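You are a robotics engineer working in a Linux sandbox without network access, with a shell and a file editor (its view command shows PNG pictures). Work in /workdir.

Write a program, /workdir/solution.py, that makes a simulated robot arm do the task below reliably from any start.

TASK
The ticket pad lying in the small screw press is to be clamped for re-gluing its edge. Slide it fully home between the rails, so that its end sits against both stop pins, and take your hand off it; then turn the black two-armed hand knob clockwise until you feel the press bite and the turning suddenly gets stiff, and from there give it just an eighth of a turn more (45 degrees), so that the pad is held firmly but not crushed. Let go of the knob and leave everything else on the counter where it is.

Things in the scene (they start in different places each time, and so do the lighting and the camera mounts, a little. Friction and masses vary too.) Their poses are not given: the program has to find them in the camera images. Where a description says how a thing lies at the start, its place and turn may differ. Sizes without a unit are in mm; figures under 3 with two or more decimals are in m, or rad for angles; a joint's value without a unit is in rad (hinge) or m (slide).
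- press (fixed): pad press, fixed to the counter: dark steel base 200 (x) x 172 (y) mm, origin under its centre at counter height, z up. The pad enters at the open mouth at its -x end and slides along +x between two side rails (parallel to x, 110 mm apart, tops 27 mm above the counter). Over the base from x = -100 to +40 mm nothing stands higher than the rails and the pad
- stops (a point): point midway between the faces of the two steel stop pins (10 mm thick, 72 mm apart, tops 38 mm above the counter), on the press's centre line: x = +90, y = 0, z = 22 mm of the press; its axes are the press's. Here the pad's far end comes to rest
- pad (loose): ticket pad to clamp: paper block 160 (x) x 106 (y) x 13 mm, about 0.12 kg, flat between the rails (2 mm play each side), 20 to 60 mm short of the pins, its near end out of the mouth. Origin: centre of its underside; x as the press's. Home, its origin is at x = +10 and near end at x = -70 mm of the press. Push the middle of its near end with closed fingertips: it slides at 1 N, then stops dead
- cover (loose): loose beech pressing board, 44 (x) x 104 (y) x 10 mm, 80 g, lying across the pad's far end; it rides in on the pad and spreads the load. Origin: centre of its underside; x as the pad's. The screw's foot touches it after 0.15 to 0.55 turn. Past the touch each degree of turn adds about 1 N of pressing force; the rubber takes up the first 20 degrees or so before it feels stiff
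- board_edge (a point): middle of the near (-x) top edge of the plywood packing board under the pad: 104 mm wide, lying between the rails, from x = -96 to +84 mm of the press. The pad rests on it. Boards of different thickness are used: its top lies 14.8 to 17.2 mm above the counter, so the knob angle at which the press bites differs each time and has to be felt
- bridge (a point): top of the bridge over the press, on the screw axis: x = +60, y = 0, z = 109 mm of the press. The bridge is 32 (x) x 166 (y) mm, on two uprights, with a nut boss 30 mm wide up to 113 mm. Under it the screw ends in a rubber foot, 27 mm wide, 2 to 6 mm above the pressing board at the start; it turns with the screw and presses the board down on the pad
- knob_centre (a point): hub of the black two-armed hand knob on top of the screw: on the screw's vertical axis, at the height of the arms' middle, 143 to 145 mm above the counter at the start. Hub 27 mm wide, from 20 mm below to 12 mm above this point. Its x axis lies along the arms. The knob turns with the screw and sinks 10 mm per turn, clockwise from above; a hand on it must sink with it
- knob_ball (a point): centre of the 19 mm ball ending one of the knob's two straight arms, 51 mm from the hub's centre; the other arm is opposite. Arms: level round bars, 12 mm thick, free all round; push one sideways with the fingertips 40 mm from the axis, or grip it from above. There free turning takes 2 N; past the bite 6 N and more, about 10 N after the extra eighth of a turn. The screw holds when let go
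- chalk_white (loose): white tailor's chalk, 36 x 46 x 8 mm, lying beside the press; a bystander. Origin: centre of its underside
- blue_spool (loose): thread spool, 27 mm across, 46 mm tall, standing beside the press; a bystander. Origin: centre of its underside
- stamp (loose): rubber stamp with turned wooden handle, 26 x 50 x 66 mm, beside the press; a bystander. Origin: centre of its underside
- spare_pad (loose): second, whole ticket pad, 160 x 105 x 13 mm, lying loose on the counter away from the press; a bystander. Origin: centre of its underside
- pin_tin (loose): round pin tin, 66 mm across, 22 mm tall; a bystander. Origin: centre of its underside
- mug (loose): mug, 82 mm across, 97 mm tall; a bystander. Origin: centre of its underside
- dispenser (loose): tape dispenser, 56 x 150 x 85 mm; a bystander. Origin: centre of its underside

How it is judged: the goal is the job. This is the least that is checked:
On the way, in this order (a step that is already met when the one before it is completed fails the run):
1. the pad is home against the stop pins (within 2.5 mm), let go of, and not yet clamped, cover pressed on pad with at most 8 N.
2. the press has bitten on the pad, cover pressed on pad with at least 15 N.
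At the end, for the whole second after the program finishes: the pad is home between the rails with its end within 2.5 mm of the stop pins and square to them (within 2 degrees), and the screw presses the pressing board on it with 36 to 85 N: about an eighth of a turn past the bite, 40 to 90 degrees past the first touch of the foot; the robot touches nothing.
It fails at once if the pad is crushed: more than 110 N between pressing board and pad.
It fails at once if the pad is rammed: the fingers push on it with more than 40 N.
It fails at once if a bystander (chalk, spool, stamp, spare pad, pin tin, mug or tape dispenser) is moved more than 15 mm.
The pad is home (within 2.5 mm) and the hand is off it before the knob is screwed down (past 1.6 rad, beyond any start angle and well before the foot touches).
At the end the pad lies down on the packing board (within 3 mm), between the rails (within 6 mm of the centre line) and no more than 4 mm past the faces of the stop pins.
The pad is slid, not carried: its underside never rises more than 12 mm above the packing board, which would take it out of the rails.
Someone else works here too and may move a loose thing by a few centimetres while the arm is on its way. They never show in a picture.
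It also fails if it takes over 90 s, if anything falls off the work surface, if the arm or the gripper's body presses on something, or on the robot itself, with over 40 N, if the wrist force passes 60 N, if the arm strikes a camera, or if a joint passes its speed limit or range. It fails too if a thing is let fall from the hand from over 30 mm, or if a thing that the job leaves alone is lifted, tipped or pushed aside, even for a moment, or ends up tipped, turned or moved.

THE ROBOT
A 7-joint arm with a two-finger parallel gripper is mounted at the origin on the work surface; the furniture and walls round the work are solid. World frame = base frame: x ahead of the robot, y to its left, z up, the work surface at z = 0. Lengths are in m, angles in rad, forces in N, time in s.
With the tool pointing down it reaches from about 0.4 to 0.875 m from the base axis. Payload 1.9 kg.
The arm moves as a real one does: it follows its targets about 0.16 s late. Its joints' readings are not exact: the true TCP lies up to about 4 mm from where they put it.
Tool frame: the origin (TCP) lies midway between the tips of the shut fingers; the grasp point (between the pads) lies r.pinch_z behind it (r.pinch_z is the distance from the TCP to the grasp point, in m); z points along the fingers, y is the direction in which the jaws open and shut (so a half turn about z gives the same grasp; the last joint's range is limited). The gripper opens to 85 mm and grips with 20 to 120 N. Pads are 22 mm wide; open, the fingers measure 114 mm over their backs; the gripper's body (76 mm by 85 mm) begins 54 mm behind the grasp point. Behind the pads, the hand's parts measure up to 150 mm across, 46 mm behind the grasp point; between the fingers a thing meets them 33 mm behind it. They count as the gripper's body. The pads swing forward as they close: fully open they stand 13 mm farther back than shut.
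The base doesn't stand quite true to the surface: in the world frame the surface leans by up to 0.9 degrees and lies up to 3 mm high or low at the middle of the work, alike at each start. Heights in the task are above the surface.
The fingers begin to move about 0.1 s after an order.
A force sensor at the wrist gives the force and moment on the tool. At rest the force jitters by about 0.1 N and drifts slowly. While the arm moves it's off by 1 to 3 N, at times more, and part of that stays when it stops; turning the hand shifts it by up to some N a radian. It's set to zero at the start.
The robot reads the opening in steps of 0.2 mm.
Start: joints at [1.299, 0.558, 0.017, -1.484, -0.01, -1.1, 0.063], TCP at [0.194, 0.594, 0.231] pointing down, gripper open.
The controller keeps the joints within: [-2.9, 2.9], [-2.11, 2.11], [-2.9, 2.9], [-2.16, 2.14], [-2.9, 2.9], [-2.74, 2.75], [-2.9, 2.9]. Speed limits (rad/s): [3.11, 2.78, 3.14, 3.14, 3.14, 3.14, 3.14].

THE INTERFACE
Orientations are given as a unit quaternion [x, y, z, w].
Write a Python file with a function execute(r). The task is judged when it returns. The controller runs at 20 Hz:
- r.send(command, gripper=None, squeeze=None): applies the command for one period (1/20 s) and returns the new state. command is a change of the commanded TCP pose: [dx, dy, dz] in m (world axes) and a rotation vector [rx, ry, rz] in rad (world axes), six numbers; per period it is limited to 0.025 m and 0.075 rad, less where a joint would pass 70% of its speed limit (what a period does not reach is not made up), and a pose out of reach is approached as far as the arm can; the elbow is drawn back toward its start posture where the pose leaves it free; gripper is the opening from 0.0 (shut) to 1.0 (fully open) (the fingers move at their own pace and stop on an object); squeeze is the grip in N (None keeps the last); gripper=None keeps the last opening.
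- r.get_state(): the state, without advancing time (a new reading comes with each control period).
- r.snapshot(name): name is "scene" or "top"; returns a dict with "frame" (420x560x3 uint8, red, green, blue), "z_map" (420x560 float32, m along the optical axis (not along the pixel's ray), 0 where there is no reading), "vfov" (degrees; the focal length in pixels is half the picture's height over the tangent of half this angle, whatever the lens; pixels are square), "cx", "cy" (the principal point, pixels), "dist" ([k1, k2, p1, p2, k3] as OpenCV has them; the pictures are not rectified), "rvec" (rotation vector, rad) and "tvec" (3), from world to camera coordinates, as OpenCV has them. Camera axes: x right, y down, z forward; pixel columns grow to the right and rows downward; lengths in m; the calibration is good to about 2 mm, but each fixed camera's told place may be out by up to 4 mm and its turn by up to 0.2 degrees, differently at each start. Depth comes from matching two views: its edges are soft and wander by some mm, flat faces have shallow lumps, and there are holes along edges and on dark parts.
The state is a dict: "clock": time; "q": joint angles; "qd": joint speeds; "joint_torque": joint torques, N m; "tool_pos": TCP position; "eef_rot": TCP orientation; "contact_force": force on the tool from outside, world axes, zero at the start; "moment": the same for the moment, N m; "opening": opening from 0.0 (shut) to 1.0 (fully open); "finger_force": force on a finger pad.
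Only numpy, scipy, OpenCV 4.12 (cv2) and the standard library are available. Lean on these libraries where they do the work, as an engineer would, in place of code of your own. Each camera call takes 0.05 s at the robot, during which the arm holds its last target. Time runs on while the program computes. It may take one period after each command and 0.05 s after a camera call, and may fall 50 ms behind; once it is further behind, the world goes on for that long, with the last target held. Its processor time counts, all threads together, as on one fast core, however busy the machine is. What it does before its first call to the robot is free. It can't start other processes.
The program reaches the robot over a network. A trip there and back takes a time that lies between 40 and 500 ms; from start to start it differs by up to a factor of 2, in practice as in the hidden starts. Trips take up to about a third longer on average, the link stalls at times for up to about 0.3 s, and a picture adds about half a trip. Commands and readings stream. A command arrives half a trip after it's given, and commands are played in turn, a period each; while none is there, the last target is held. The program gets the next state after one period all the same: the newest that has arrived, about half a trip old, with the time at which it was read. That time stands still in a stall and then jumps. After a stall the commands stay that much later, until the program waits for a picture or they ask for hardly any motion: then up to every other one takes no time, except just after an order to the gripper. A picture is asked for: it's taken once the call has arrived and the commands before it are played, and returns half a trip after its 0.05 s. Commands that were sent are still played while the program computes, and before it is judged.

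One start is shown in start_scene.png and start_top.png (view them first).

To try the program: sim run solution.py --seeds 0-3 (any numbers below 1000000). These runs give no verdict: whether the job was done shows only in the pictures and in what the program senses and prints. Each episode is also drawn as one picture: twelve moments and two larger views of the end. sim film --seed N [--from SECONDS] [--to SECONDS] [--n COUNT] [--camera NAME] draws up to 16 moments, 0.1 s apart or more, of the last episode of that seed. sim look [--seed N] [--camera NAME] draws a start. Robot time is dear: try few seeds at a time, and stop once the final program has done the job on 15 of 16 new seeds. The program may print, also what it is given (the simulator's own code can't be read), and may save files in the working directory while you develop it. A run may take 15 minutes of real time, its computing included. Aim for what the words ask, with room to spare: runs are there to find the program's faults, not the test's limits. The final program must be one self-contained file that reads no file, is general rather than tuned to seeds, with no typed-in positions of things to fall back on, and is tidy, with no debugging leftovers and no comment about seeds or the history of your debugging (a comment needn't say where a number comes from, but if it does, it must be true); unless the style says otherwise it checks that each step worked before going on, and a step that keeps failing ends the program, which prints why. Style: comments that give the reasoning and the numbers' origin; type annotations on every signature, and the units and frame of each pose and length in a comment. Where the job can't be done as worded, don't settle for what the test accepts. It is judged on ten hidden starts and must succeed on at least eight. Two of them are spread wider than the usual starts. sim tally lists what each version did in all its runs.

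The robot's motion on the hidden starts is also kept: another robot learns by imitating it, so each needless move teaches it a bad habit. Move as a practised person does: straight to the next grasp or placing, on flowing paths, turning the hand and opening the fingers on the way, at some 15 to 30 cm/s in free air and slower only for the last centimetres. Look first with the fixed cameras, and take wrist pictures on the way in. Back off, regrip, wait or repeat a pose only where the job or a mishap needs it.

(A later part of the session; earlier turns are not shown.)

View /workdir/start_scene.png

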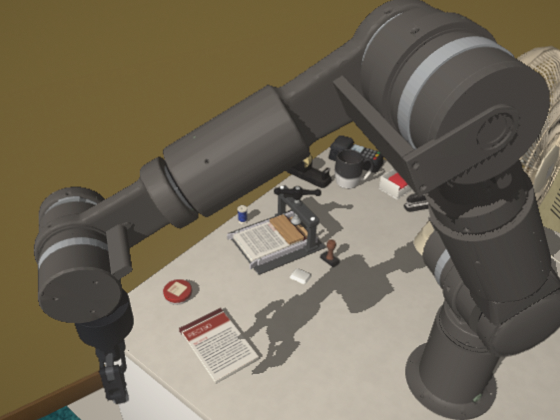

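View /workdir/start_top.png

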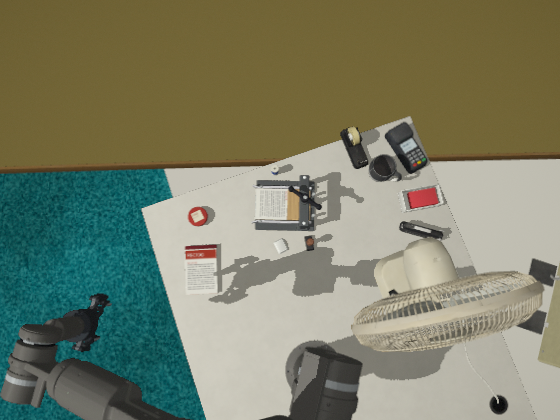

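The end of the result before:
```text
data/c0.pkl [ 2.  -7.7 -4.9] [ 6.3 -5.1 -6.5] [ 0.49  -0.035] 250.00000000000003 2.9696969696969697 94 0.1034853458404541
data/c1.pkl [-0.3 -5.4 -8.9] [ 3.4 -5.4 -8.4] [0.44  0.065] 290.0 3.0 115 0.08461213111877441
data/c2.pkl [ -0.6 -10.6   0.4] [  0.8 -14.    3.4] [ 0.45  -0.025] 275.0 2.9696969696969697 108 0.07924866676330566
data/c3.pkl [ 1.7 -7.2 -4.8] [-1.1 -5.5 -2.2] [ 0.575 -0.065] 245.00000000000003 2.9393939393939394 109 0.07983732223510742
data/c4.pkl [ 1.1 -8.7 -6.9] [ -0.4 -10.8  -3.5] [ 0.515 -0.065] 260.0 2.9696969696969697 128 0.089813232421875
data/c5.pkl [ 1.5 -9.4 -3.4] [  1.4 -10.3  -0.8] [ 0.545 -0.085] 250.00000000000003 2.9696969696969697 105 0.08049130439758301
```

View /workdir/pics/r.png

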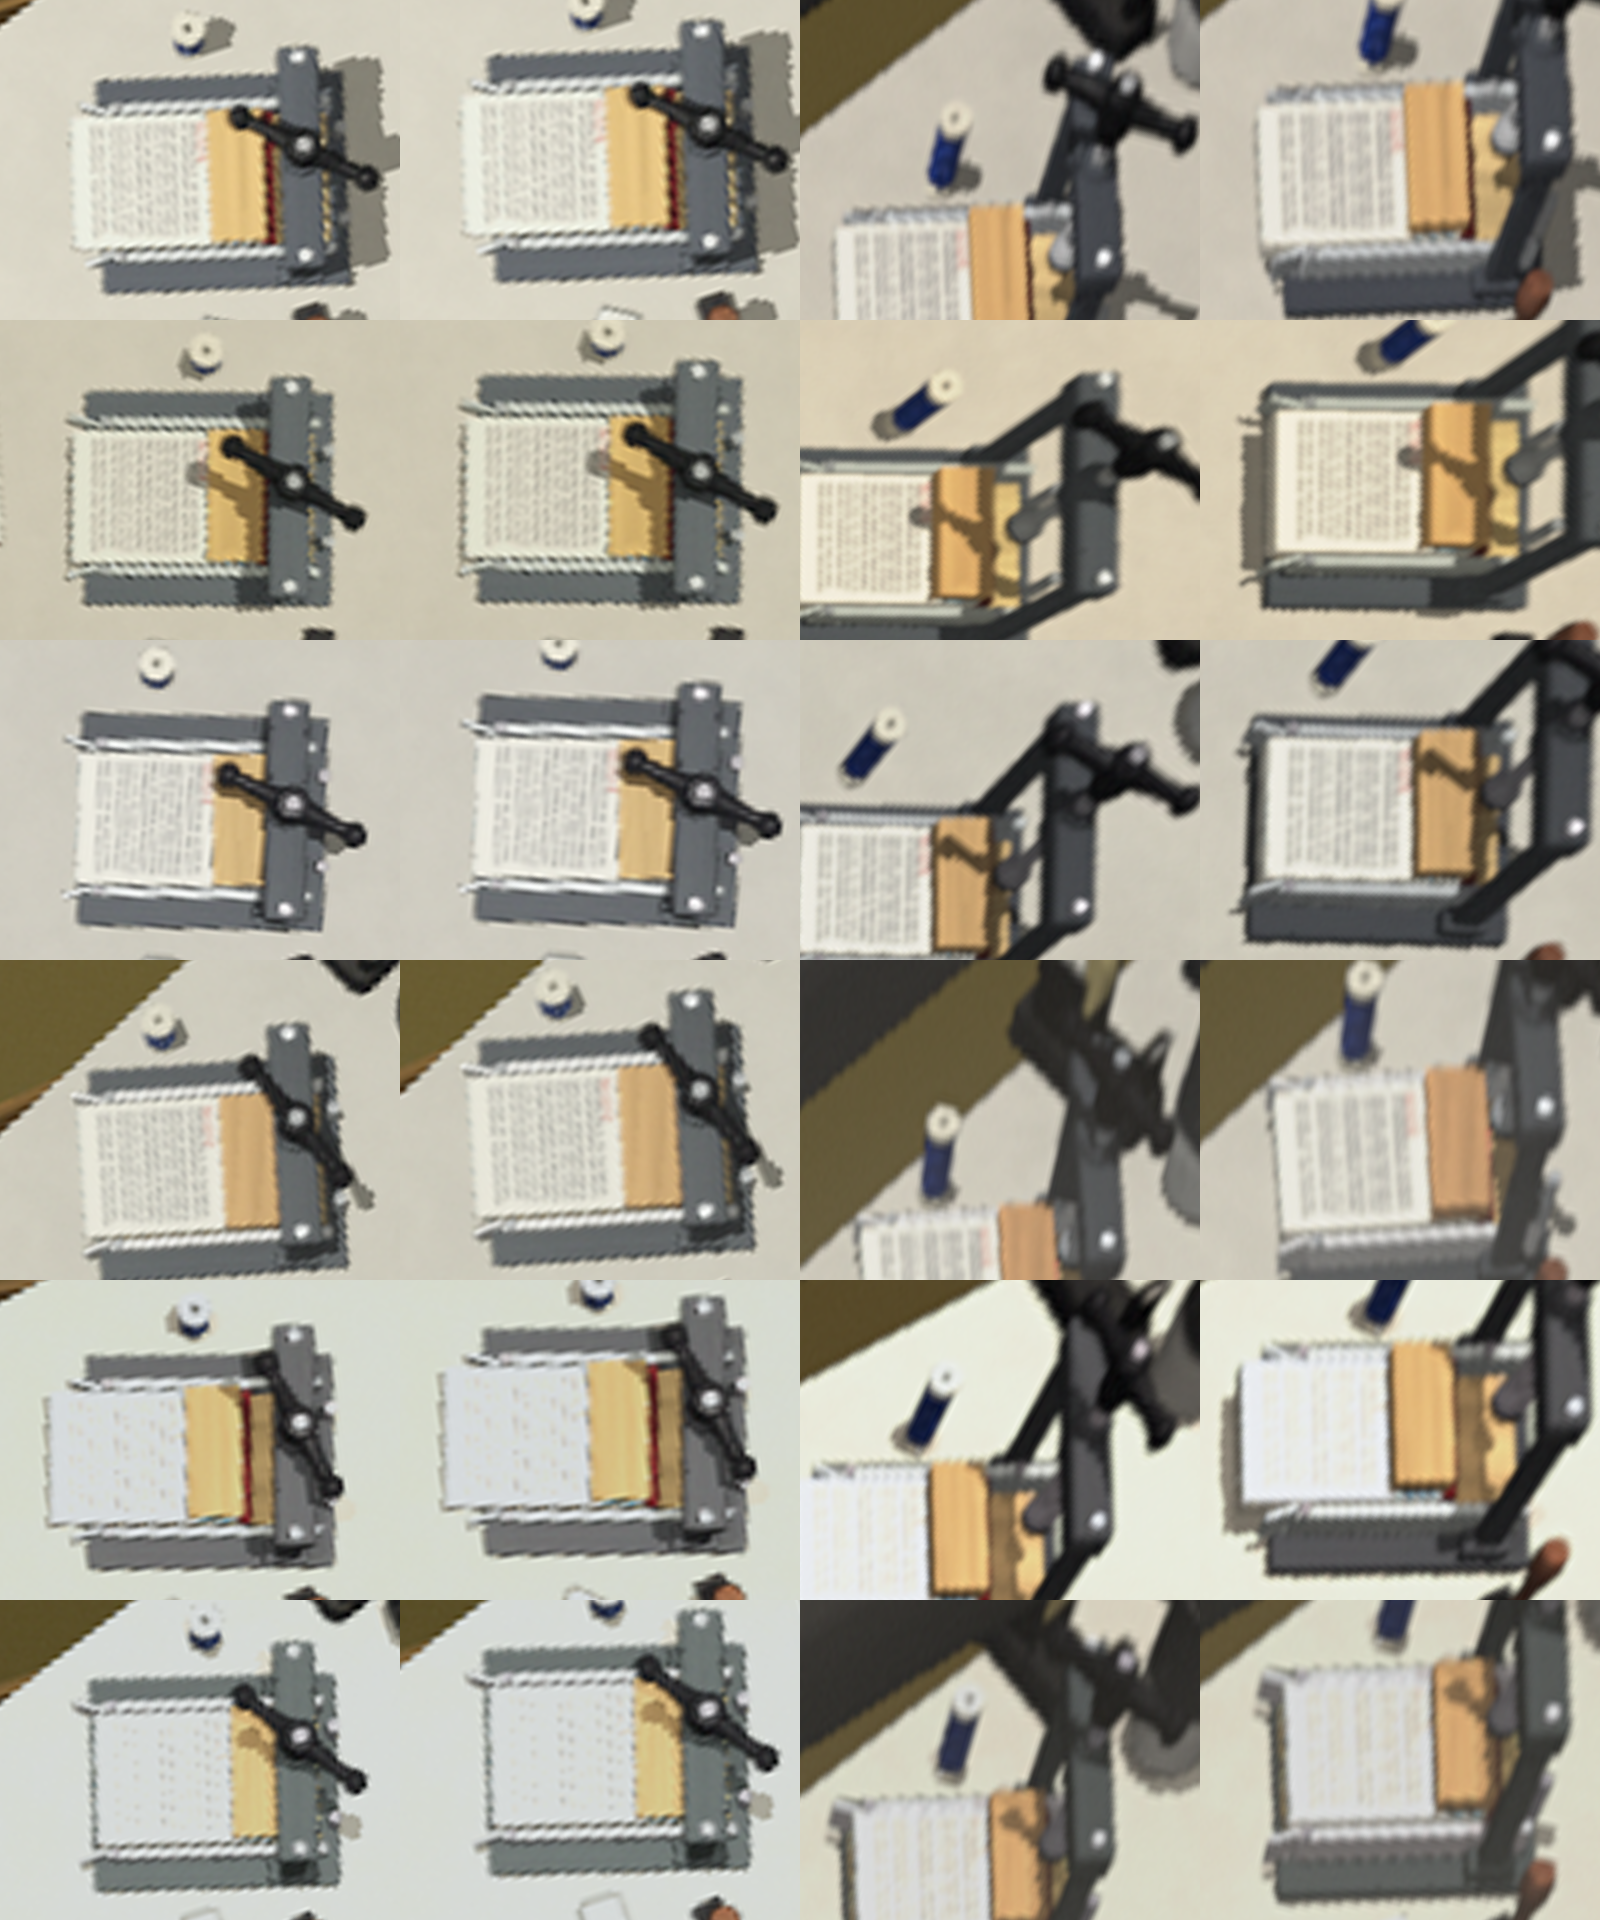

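```bash
cd /workdir; cat > p2.py <<'E'
from p1 import *
from scipy.ndimage import map_coordinates
from scipy.optimize import minimize
def w(pose,c,q):
    q=np.asarray(q,float);X=pose[0]+q[:,0]*np.cos(pose[2])-q[:,1]*np.sin(pose[2]);Y=pose[1]+q[:,0]*np.sin(pose[2])+q[:,1]*np.cos(pose[2])
    return np.c_[X,Y,q[:,2]+c[0]*(X-.55)+c[1]*Y+c[2]]
def spot(s,c,pose,q,rad=.014):
    g=cv2.cvtColor(s['frame'],cv2.COLOR_RGB2GRAY).astype('f4')
    y,x=np.mgrid[-rad:rad:.0004,-rad:rad:.0004];P=w(pose,c,np.c_[x.ravel()+q[0],y.ravel()+q[1],np.full(x.size,q[2])]);uv=proj(s,P)
    g1=cv2.GaussianBlur(g,(0,0),.8);ring=np.max([map_coordinates(g1,(uv+3.2*np.array([np.cos(a),np.sin(a)])).T[::-1],order=1) for a in np.arange(8)*np.pi/4],0)
    v=map_coordinates(g1,uv.T[::-1],order=1)-ring
    m=np.clip(v-.6*v.max(),0,None);return (P*m[:,None]).sum(0)/m.sum(),v.max()
if __name__=='__main__':
 for f in sorted(glob.glob('data/c*.pkl')):
    d=pickle.load(open(f,'rb'))
    cs={n:plane(cloud(d[n])) for n in('top0','scene0','top1','scene1')}
    p,ya,S,n=coarse(cloud(d['top0']),cs['top0']);pose=[*p,ya];print(f)
    for n in cs:
        r=[spot(d[n],cs[n],pose,q,.018) for q in((0,.074,.112),(0,-.074,.112),(0,0,.157))]
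        a,b,cc=[x[0] for x in r];print(n,np.round(cs[n]*1e3,1),np.round((a+b)[:2]*500,1),np.round(cc[:2]*1e3,1),np.round(b[:2]*1e3,1),round(np.linalg.norm(a-b)*1e3,1),round(np.degrees(np.arctan2(*(a-b)[1::-1]))-90,1),[int(x[1]) for x in r])
E
python3 p2.py
```

```text
data/c0.pkl
top0 [ 2.  -7.7 -4.9] [490.1 -40.8] [490.5 -41. ] [420.2 -18.8] 146.4 -107.4 [15, 97, 102]
scene0 [ 6.3 -5.1 -6.5] [486.3 -36.5] [508.9 -22.8] [416.2 -14.7] 146.8 -107.3 [74, 118, 39]
top1 [ 2.  -6.9 -4.9] [490.1 -40.8] [490.5 -41.1] [420.2 -18.9] 146.4 -107.4 [15, 97, 103]
scene1 [ 4.9 -5.2 -6.9] [486.5 -36.7] [509.1 -22.9] [416.4 -14.8] 147.0 -107.3 [75, 117, 42]
data/c1.pkl
top0 [-0.3 -5.4 -8.9] [434.2  64.9] [434.   65.8] [364.6  40.6] 147.4 -70.7 [15, 77, 92]
scene0 [ 3.4 -5.4 -8.4] [444.9  73.8] [452.   77.4] [371.2  35.1] 166.4 -62.3 [0, 49, 0]
top1 [ 1.6 -6.7 -8.6] [434.1  64.9] [434.   65.8] [364.6  40.6] 147.4 -70.7 [15, 77, 91]
scene1 [ 4.3 -5.7 -8.4] [445.5  67.9] [452.5  78.6] [371.4  34.9] 162.2 -66.0 [0, 49, 0]
data/c2.pkl
top0 [ -0.6 -10.6   0.4] [441.6 -21.1] [441.8 -20.4] [368.3 -25.6] 146.8 -86.5 [29, 95, 107]
scene0 [  0.8 -14.    3.4] [442.2 -14.7] [447.  -32.5] [367.2 -18.9] 150.2 -86.8 [9, 62, 4]
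top1 [ -0.2 -10.5   0.7] [441.6 -21.1] [441.8 -20.4] [368.3 -25.6] 146.8 -86.5 [29, 95, 107]
scene1 [  0.3 -13.7   3.2] [442.3 -14.9] [446.7 -33.1] [367.3 -19. ] 150.3 -86.8 [9, 61, 4]
data/c3.pkl
top0 [ 1.7 -7.2 -4.8] [565.2 -61.2] [565.6 -61.3] [496.9 -35. ] 146.5 -111.0 [16, 95, 100]
scene0 [-1.1 -5.5 -2.2] [563.2 -74.6] [582.2 -74.6] [488.2 -35.3] 169.4 -117.6 [0, 87, 1]
top1 [ 1.7 -7.4 -4.9] [565.2 -61.2] [565.6 -61.3] [496.9 -35. ] 146.4 -111.0 [17, 95, 100]
scene1 [-2.1 -5.5 -2.2] [nan nan] [581.9 -74.6] [488.2 -35.3] nan nan [0, 87, 1]
data/c4.pkl
top0 [ 1.1 -8.7 -6.9] [nan nan] [518.1 -66.2] [446.6 -54.6] nan nan [0, 69, 118]
scene0 [ -0.4 -10.8  -3.5] [516.6 -60.2] [523.3 -63.8] [452.7 -54.1] 128.4 -95.4 [2, 60, 24]
top1 [ 0.4 -8.8 -6.9] [nan nan] [518.  -66.2] [446.6 -54.6] nan nan [0, 69, 118]
scene1 [ 0.9 -9.  -3.3] [517.3 -60.1] [523.3 -63.7] [452.7 -54.2] 129.7 -95.2 [2, 60, 24]
data/c5.pkl
top0 [ 1.5 -9.4 -3.4] [540.4 -83.9] [550.9 -89. ] [481.5 -66.8] 122.6 -106.2 [0, 66, 108]
scene0 [  1.4 -10.3  -0.8] [nan nan] [nan nan] [485.8 -65.3] nan nan [-2, 63, -4]
top1 [-1.1 -8.1 -4. ] [nan nan] [551.1 -89.1] [481.6 -66.9] nan nan [0, 66, 108]
scene1 [ 1.4 -9.9 -0.9] [nan nan] [nan nan] [485.9 -65.4] nan nan [-3, 63, -4]
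/workdir/p2.py:12: RuntimeWarning: invalid value encountered in divide
  m=np.clip(v-.6*v.max(),0,None);return (P*m[:,None]).sum(0)/m.sum(),v.max()
```

```bash
cd /workdir; cat > mk1.py <<'E'
src=''
import re
for f in('viz.py','p1.py','p2.py'):
    t=open(f).read().split("if __name__")[0];src+=re.sub(r'from (viz|p1) import \*\n','',t)
src=src.replace("ring=np.max([","ring=np.percentile([").replace("np.pi/4],0)","np.pi/4],60,axis=0)")
src+='''
from scipy.spatial.transform import Rotation as Ro
def down(y): return Ro.from_euler('z',y)*Ro.from_euler('x',np.pi)
class A:
    def __init__(s,r):
        s.r=r;s.st=r.get_state();s.p=s.st['tool_pos'].copy();s.R=Ro.from_quat(s.st['eef_rot']);s.yaw=s.R.as_euler('zyx')[0];m=s.R.as_matrix();s.yaw=np.arctan2(m[1,0],m[0,0]);s.log=[];s.tag=''
    def go(s,p,yaw=None,g=None):
        if yaw is not None:s.yaw=yaw
        R=down(s.yaw);s.st=s.r.send(np.r_[p-s.p,(R*s.R.inv()).as_rotvec()],gripper=g);s.p=np.array(p);s.R=R
        s.log.append(dict(s.st,cmd=s.p.copy(),yaw=s.yaw,tag=s.tag))
    def mv(s,p,yaw=None,v=.2,g=None):
        p0=s.p.copy();y0=s.yaw;yaw=y0 if yaw is None else yaw;n=int(max(np.linalg.norm(p-p0)/v,abs(yaw-y0)/.8,.3)*20)
        for i in range(1,n+1):
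            u=i/n;u=u*u*(3-2*u);s.go(p0+(p-p0)*u,y0+(yaw-y0)*u,g)
    def wait(s,n):
        for i in range(n):s.go(s.p)
    def probe(s,d,v,F,mx):
        f0=s.st['contact_force'];p0=s.p.copy()
        while -(s.st['contact_force']-f0)@d<F and np.linalg.norm(s.p-p0)<mx: s.go(s.p+d*v/20)
        s.wait(10);print(s.tag,'cmd',s.p,'pos',s.st['tool_pos'],'dF',s.st['contact_force']-f0)
def execute(r):
    a=A(r);T=r.snapshot('top');S=r.snapshot('scene');W=cloud(T);c=plane(W);p,ya,_,_=coarse(W,c);pose=[*p,ya]
    b1,b2,cap=[spot(T,c,pose,q,.018)[0] for q in((0,.074,.112),(0,-.074,.112),(0,0,.157))]
    pose=[*cap[:2],np.arctan2(*(b1-b2)[1::-1])-np.pi/2];pose[2]=(pose[2]+np.pi)%(2*np.pi)-np.pi
    g=cv2.cvtColor(T['frame'],cv2.COLOR_RGB2GRAY).astype('f4');an=np.radians(np.arange(-180,0,1.));rr=np.r_[-.056:-.02:.003,.02:.056:.003]
    k=an[np.argmin([map_coordinates(g,proj(T,w(pose,c,np.c_[rr*np.cos(t),rr*np.sin(t),rr*0+.146])).T[::-1],order=1).mean() for t in an])]
    print('pose',pose,'knob',np.degrees(k),c,plane(cloud(S)))
    P=lambda *q:w(pose,c,[q])[0];ex=np.array([np.cos(pose[2]),np.sin(pose[2]),0]);yaw=pose[2]+np.pi
    pics=[T,S]
    try:
        a.tag='go';a.mv(P(-.21,0,.10),yaw,g=0.);a.wait(5);pics+=[r.snapshot('top'),r.snapshot('scene')]
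        a.mv(P(-.21,0,.02));a.wait(5);a.tag='table';print('expect',P(-.21,0,0));a.probe(np.array([0,0,-1.]),.008,4,.04)
        z=a.st['tool_pos'][2]-P(-.21,0,0)[2];c=c+[0,0,z if z>-.008 and z<.008 else 0]
        a.tag='up';a.mv(P(-.215,0,.023));a.wait(5);a.tag='push';a.mv(P(-.155,0,.023),v=.04);a.tag='stop';a.probe(ex,.008,6,.04);print('x',(a.st['tool_pos']-P(0,0,0))@ex)
        pics+=[r.snapshot('top'),r.snapshot('scene')]
        a.tag='out';a.mv(a.p-ex*.01);a.mv(P(-.14,0,.19))
        t=k+np.pi+np.radians(50);C=lambda t,z:P(.04*np.cos(t),.04*np.sin(t),z)
        a.mv(C(t,.185));a.mv(C(t,.132),v=.08);a.wait(10);pics+=[r.snapshot('top'),r.snapshot('scene')];a.tag='turn';t0=t;f0=a.st['contact_force']
        while t0-t<np.radians(290):
            t-=np.radians(1.5);a.go(C(t,.132-(t0-t)/2/np.pi*.01))
            if np.linalg.norm((a.st['contact_force']-f0)[:2])>11.5:break
        a.tag='hold';a.wait(12);a.tag='rel'
        for i in range(10):t+=np.radians(1.5);a.go(C(t,a.p[2]-P(0,0,0)[2]))
        a.wait(10);a.mv(a.p+[0,0,.08]);a.wait(5);pics+=[r.snapshot('top')]
    finally:
        import os
        pickle.dump(dict(log=a.log,pose=pose,c=c,k=k,pics=pics),open('/workdir/data/e%d_%d.pkl'%(cap[0]*1e3,os.getpid()%1*0),'wb'))
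'''
open('exp1.py','w').write(src)
E
python3 mk1.py; sim run exp1.py --seeds 0-2; ls data
```

```text
seed 0: ran (28.77 s, 0.07 s of it while the program computed)
  peaks (forces smoothed over 0.04 s; joint_speed as a share of its limit): {'wrist_N': 42.16, 'joint_speed': 0.19}
  printed:
    pose [np.float64(0.5653143051914948), np.float64(-0.06092248104907644), np.float64(-1.938877262695081)] knob -59.00000000000001 [ 0.00170607 -0.00716714 -0.00477491] [-0.0011113 -0.0055084 -0.0022462]
    expect [ 0.64087768  0.13501163 -0.00558751]
    table cmd [ 0.64087768  0.13501163 -0.00878751] pos [ 0.64112963  0.13528351 -0.00477004] dF [-9.22218342  2.23167642 41.27124414]
    stop cmd [0.61461041 0.0669012  0.01856399] pos [0.61596959 0.07101087 0.01958927] dF [ 2.87118775 13.25187383 -0.04287915]
    x -0.14132346587492717
seed 1: stopped at 6.32 s: the force at the wrist passed 60 N (6.32 s, 0.07 s of it while the program computed)
  peaks (forces smoothed over 0.04 s; joint_speed as a share of its limit): {'wrist_N': 60.54, 'joint_speed': 0.3}
  printed:
    pose [np.float64(0.43354242082938105), np.float64(0.06583996251808721), np.float64(-1.2295857871786822)] knob -34.0 [-0.00026614 -0.00544707 -0.00892425] [ 0.003408   -0.00542815 -0.00835739]
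    expect [ 0.36327052  0.26373352 -0.01031112]
seed 2: ran (28.95 s, 0.07 s of it while the program computed)
  peaks (forces smoothed over 0.04 s; joint_speed as a share of its limit): {'wrist_N': 42.48, 'joint_speed': 0.21}
  printed:
    pose [np.float64(0.4903828530184929), np.float64(-0.04061139639068789), np.float64(-1.9030201798675352)] knob -31.0 [ 0.00201733 -0.00769736 -0.00488199] [ 0.00625793 -0.00507427 -0.00654768]
    expect [ 0.55887353  0.15790567 -0.00607954]
    table cmd [ 0.55887353  0.15790567 -0.00807954] pos [ 0.55907518  0.15821255 -0.00485114] dF [-7.90484783  1.3361275  42.44391898]
    stop cmd [0.53480395 0.0881411  0.01851288] pos [0.53587136 0.09166769 0.01953783] dF [ 1.62758943 12.19754747 -0.38966278]
    x -0.13988188340531357
seed 0 drawn, picture: /workdir/pics/film_9_0.png
seed 1 drawn, picture: /workdir/pics/film_9_1.png
seed 2 drawn, picture: /workdir/pics/film_9_2.png
3 run
c0.pkl
c1.pkl
c2.pkl
c3.pkl
c4.pkl
c5.pkl
e433_0.pkl
e490_0.pkl
e565_0.pkl
```

```bash
cd /workdir; cat > plot.py <<'E'
import numpy as np,cv2
def panel(x,ys,title,W=750,H=260):
    im=np.full((H,W,3),255,'u1');ys=[np.asarray(y,float) for y in ys];x=np.asarray(x,float);lo=min(np.nanmin(y) for y in ys);hi=max(np.nanmax(y) for y in ys)+1e-9
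    def ticks(a,b):
        s=10**np.floor(np.log10((b-a)/5));s*=min([k for k in(1,2,5,10) if (b-a)/(s*k)<11]);return np.arange(np.ceil(a/s)*s,b,s)
    X=lambda v:45+(v-x.min())/np.ptp(x)*(W-55);Y=lambda v:H-20-(v-lo)/(hi-lo)*(H-40)
    for t in ticks(lo,hi):cv2.line(im,(45,int(Y(t))),(W,int(Y(t))),(220,)*3);cv2.putText(im,'%.3g'%round(t,6),(2,int(Y(t))+4),0,.4,(0,0,0))
    for t in ticks(x.min(),x.max()):cv2.line(im,(int(X(t)),20),(int(X(t)),H-20),(220,)*3);cv2.putText(im,'%.3g'%round(t,6),(int(X(t))-8,H-5),0,.4,(0,0,0))
    for y,c in zip(ys,[(0,0,255),(0,150,0),(255,0,0),(0,0,0),(200,0,200),(0,180,220),(200,200,0)]):cv2.polylines(im,[np.c_[X(x),Y(y)].astype('i4')],0,c,1,cv2.LINE_AA)
    cv2.putText(im,title,(50,14),0,.5,(0,0,0));return im
E
cat > a1.py <<'E'
import pickle,sys;from plot import *
cols=[]
for f in('e565_0','e490_0'):
    d=pickle.load(open(f'data/{f}.pkl','rb'));L=d['log'];g=lambda k:np.array([l[k] for l in L]);t=g('clock');tag=g('tag');F=g('contact_force');M=g('moment');p=g('tool_pos')
    m=np.isin(tag,['turn','hold']);r=p[m,:2]-d['pose'][:2];an=np.unwrap(np.arctan2(r[:,1],r[:,0]));A=np.degrees(an[0]-an);ta=np.c_[np.sin(an),-np.cos(an)];ra=np.c_[np.cos(an),np.sin(an)];Fd=F[m]-F[m][0];Md=M[m]-M[m][0]
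    cols.append(np.vstack([panel(t,np.clip(F.T,-15,15),'F'),panel(t,M.T.clip(-1,1),'M'),panel(t,((g('cmd')-p)*1e3).clip(-8,8).T,'cmd-pos'),panel(A,[-(Fd[:,:2]*ta).sum(1),(Fd[:,:2]*ra).sum(1),Fd[:,2]],'tan rad z'),panel(A,Md.T,'M'),panel(t,[g('q')[:,3],g('q')[:,6],g('q')[:,5]],'q4 q7 q6')]))
    print([(x,t[tag==x][0]) for x in dict.fromkeys(tag)])
cv2.imwrite('pics/a.png',np.hstack(cols))
L=pickle.load(open('data/e433_0.pkl','rb'))['log']
for l in L[-45::2]:print(l['tag'],l['clock'],l['cmd'].round(4),l['tool_pos'].round(4),l['contact_force'].round(1),l['q'][3].round(2))
E
python3 a1.py
```

View /workdir/pics/a.png

View /workdir/pics/film_9_0.png

```text
[(np.str_('go'), np.float64(0.7083)), (np.str_('table'), np.float64(5.5833)), (np.str_('up'), np.float64(8.975)), (np.str_('push'), np.float64(9.5333)), (np.str_('stop'), np.float64(11.0333)), (np.str_('out'), np.float64(14.5083)), (np.str_('turn'), np.float64(17.975)), (np.str_('hold'), np.float64(24.675)), (np.str_('rel'), np.float64(25.275))]
[(np.str_('go'), np.float64(0.4667)), (np.str_('table'), np.float64(4.7083)), (np.str_('up'), np.float64(7.9583)), (np.str_('push'), np.float64(8.5083)), (np.str_('stop'), np.float64(10.0083)), (np.str_('out'), np.float64(13.3083)), (np.str_('turn'), np.float64(16.4917)), (np.str_('hold'), np.float64(25.2417)), (np.str_('rel'), np.float64(25.8417))]
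table 4.0583 [0.3633 0.2637 0.0073] [0.3635 0.2641 0.0112] [1.8 2.9 0.1] -2.12
table 4.1583 [0.3633 0.2637 0.0065] [0.3635 0.2641 0.0109] [1.8 2.9 0.2] -2.12
table 4.2583 [0.3633 0.2637 0.0057] [0.3629 0.2636 0.0096] [1.8 2.4 0. ] -2.12
table 4.3583 [0.3633 0.2637 0.0049] [0.3623 0.2631 0.0081] [1.8 2.9 0. ] -2.12
table 4.45 [0.3633 0.2637 0.0041] [0.3619 0.2627 0.007 ] [ 1.5  2.5 -0.1] -2.12
table 4.5583 [0.3633 0.2637 0.0033] [0.3615 0.2624 0.006 ] [ 1.9  2.7 -0.1] -2.12
table 4.6583 [0.3633 0.2637 0.0025] [0.3613 0.2621 0.0051] [ 1.9  2.4 -0.1] -2.12
table 4.75 [0.3633 0.2637 0.0017] [0.361  0.262  0.0043] [1.9 2.9 0.2] -2.12
table 4.8583 [0.3633 0.2637 0.0009] [0.3621 0.2629 0.0037] [2.1 2.8 0.4] -2.12
table 4.95 [3.633e-01 2.637e-01 1.000e-04] [0.3627 0.2635 0.0031] [1.7 2.3 0.1] -2.11
table 5.05 [ 0.3633  0.2637 -0.0007] [0.363  0.2637 0.0024] [1.6 2.6 0.2] -2.11
table 5.1583 [ 0.3633  0.2637 -0.0015] [0.3632 0.2638 0.0015] [1.8 2.6 0.4] -2.11
table 5.25 [ 0.3633  0.2637 -0.0023] [0.3633 0.2639 0.0008] [1.8 3.1 0. ] -2.11
table 5.3583 [ 0.3633  0.2637 -0.0031] [ 0.3633  0.264  -0.    ] [1.8 2.7 0.3] -2.11
table 5.45 [ 0.3633  0.2637 -0.0039] [ 0.3634  0.264  -0.0007] [1.7 2.5 0.2] -2.11
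table 5.5583 [ 0.3633  0.2637 -0.0047] [ 0.3634  0.264  -0.0016] [2.1 2.7 0.4] -2.11
table 5.6583 [ 0.3633  0.2637 -0.0055] [ 0.3634  0.2641 -0.0024] [1.5 2.7 0.1] -2.11
table 5.75 [ 0.3633  0.2637 -0.0063] [ 0.3634  0.2641 -0.0031] [1.7 2.9 0.2] -2.11
table 5.8583 [ 0.3633  0.2637 -0.0071] [ 0.3634  0.264  -0.004 ] [1.7 2.4 0.2] -2.11
table 5.9583 [ 0.3633  0.2637 -0.0079] [ 0.3634  0.2641 -0.0048] [1.4 2.7 0. ] -2.11
table 6.05 [ 0.3633  0.2637 -0.0087] [ 0.3635  0.264  -0.0054] [-1.6  2.7 21.3] -2.11
table 6.15 [ 0.3633  0.2637 -0.0087] [ 0.3635  0.264  -0.0054] [-5.2  2.7 36.6] -2.11
table 6.25 [ 0.3633  0.2637 -0.0087] [ 0.3635  0.264  -0.0055] [-9.3  2.6 57.5] -2.11
```

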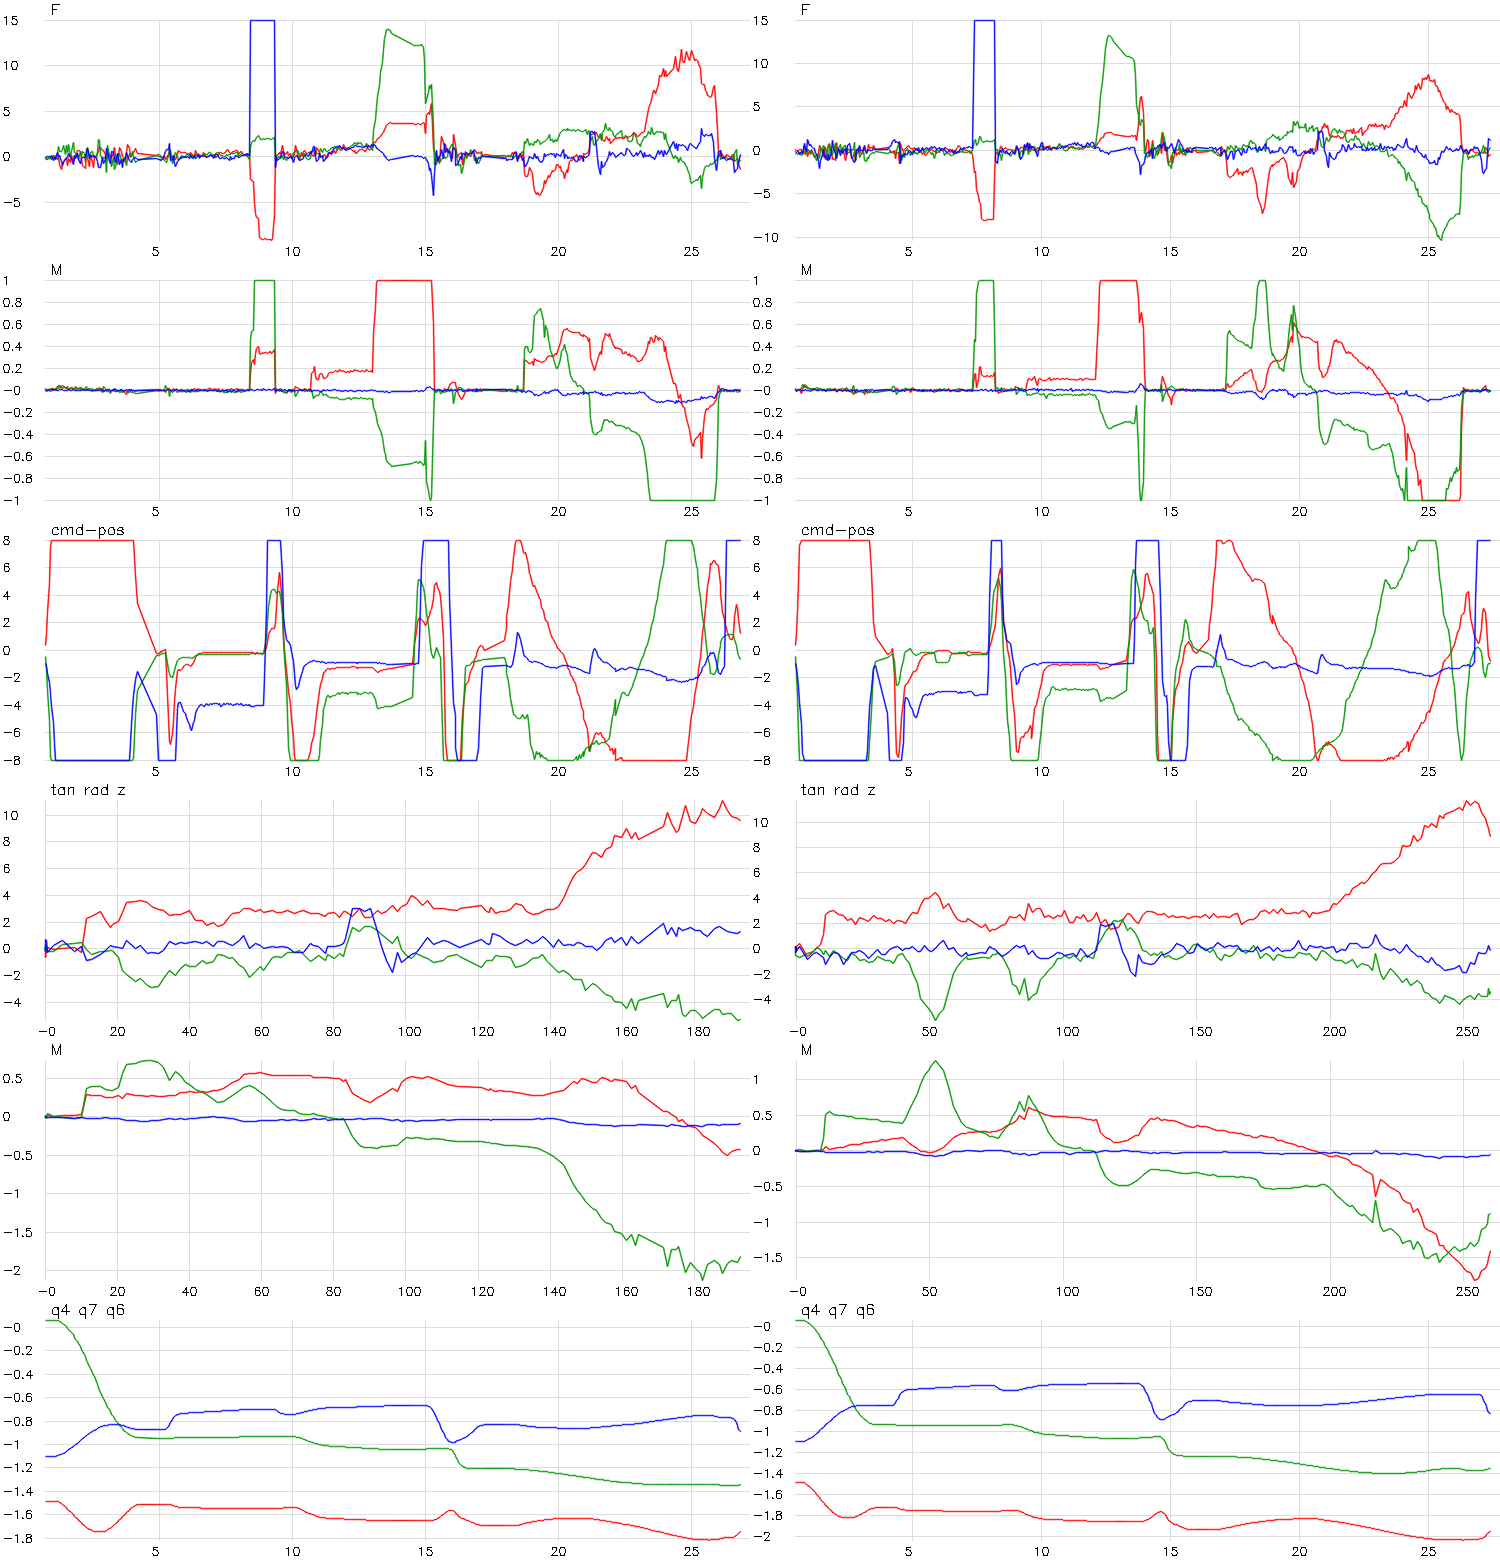

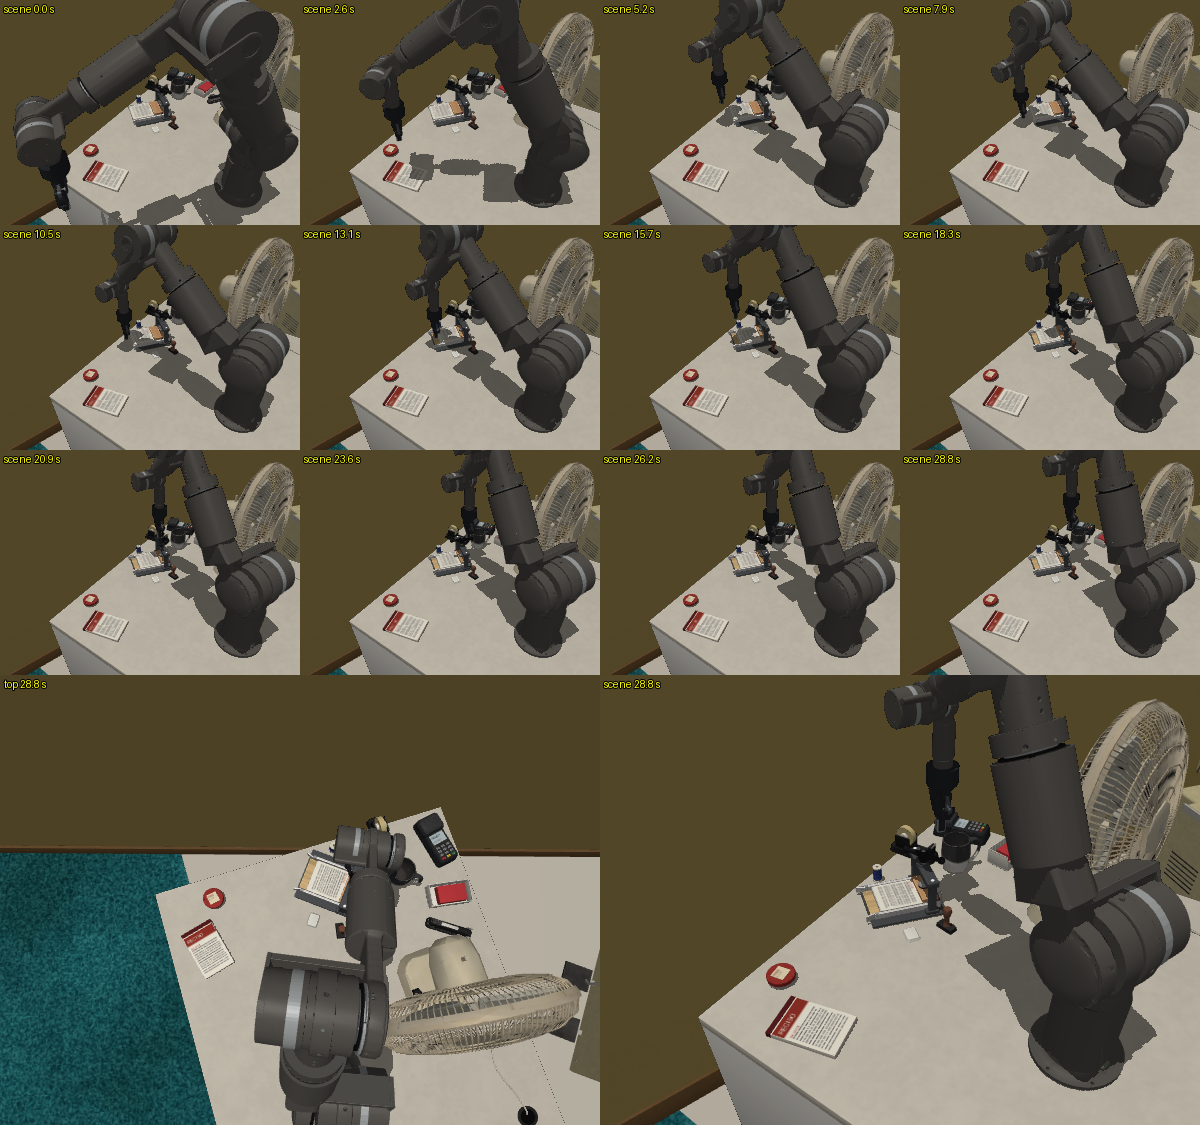

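```bash
cd /workdir; cat > a2.py <<'E'
import pickle,sys;from plot import *
from scipy.optimize import least_squares
from scipy.spatial.transform import Rotation as Ro
np.set_printoptions(suppress=True,precision=3,linewidth=160)
cols=[];Q=[];P=[];Z=[];ims=[]
for f in('e565_0','e490_0','e433_0'):
    d=pickle.load(open(f'data/{f}.pkl','rb'));L=d['log'];g=lambda k:np.array([l[k] for l in L]);t=g('clock');tag=g('tag');F=g('contact_force');M=g('moment');p=g('tool_pos')
    Q+=list(g('q'));P+=list(p);Z+=list(Ro.from_quat(g('eef_rot')).apply([0,0,1]))
    m=tag=='go';col=[panel(t[m],F[m].T,'F',600),panel(t[m],M[m].T,'M',600)]
    if f!='e433_0':
        m=tag=='stop';print('lever',np.linalg.norm(M[m][-8:].mean(0)[:2])/np.linalg.norm(F[m][-8:].mean(0)[:2]))
        m=np.isin(tag,['turn','hold']);r=p[m,:2]-d['pose'][:2];an=np.unwrap(np.arctan2(r[:,1],r[:,0]));A=np.degrees(an[0]-an)
        Fm=np.c_[-M[m,1],M[m,0]]/.18;T=r[:,0]*Fm[:,1]-r[:,1]*Fm[:,0]+M[m,2];col.append(panel(A,[T/.04],'T',600))
        ex=np.array([np.cos(d['pose'][2]),np.sin(d['pose'][2])]);i=np.argmax(tag=='out');m=slice(i-3,i+25)
        col.append(panel(t[m],[(g('cmd')[m,:2]-p[i,:2])@ex*1e3,(p[m,:2]-p[i,:2])@ex*1e3,((p[m,2]-p[i,2])*1e3).clip(-9,15),-F[m,:2]@ex],'out',600))
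        ims.append(np.hstack([s['frame'][130:310,180:380,::-1] for s in d['pics']]))
    else: col+=[col[0]*0]*2
    cols.append(np.vstack(col))
cv2.imwrite('pics/a.png',np.vstack([np.hstack(cols),cv2.resize(np.vstack(ims),(1800,360))]))
Q,P,Z=map(np.array,(Q,P,Z))
def res(x):
    W=P-Z*x[0]-[0,0,x[1]];return np.linalg.norm(W,axis=1)-np.sqrt(x[2]**2+x[3]**2+2*x[2]*x[3]*np.cos(Q[:,3]+x[4]))
def res2(x):
    s,e,c=Q[:,1],Q[:,3],None
    R=Ro.from_euler('ZYZ',Q[:,:3]);R2=R*Ro.from_euler('y',-e)
    return (np.array([0,0,x[1]])+R.apply([x[4],0,x[2]])+R2.apply([x[5],0,x[3]])+Z*x[0]-P).ravel()
o=least_squares(res2,[.3,.3,.4,.4,0,0]);print(o.x,abs(o.fun).max());x=o.x
dm=np.linalg.norm(np.array([x[4],0,x[2]])+Ro.from_euler('y',2.16).apply([x[5],0,x[3]]));print(dm,[(z,np.sqrt(dm**2-(z+x[0]-x[1])**2)) for z in(0.017,.12,.2)])
E
python3 a2.py
```

View /workdir/pics/a.png

```text
lever 0.18731060572498634
lever 0.1942144020148787
[-2.4   -2.374  0.506  0.422  0.006  0.028] 0.056555299013181626
0.4225033045750972 [(0.017, np.float64(0.42242188032602845)), (0.12, np.float64(0.41175222579007953)), (0.2, np.float64(0.3846907882966449))]
```

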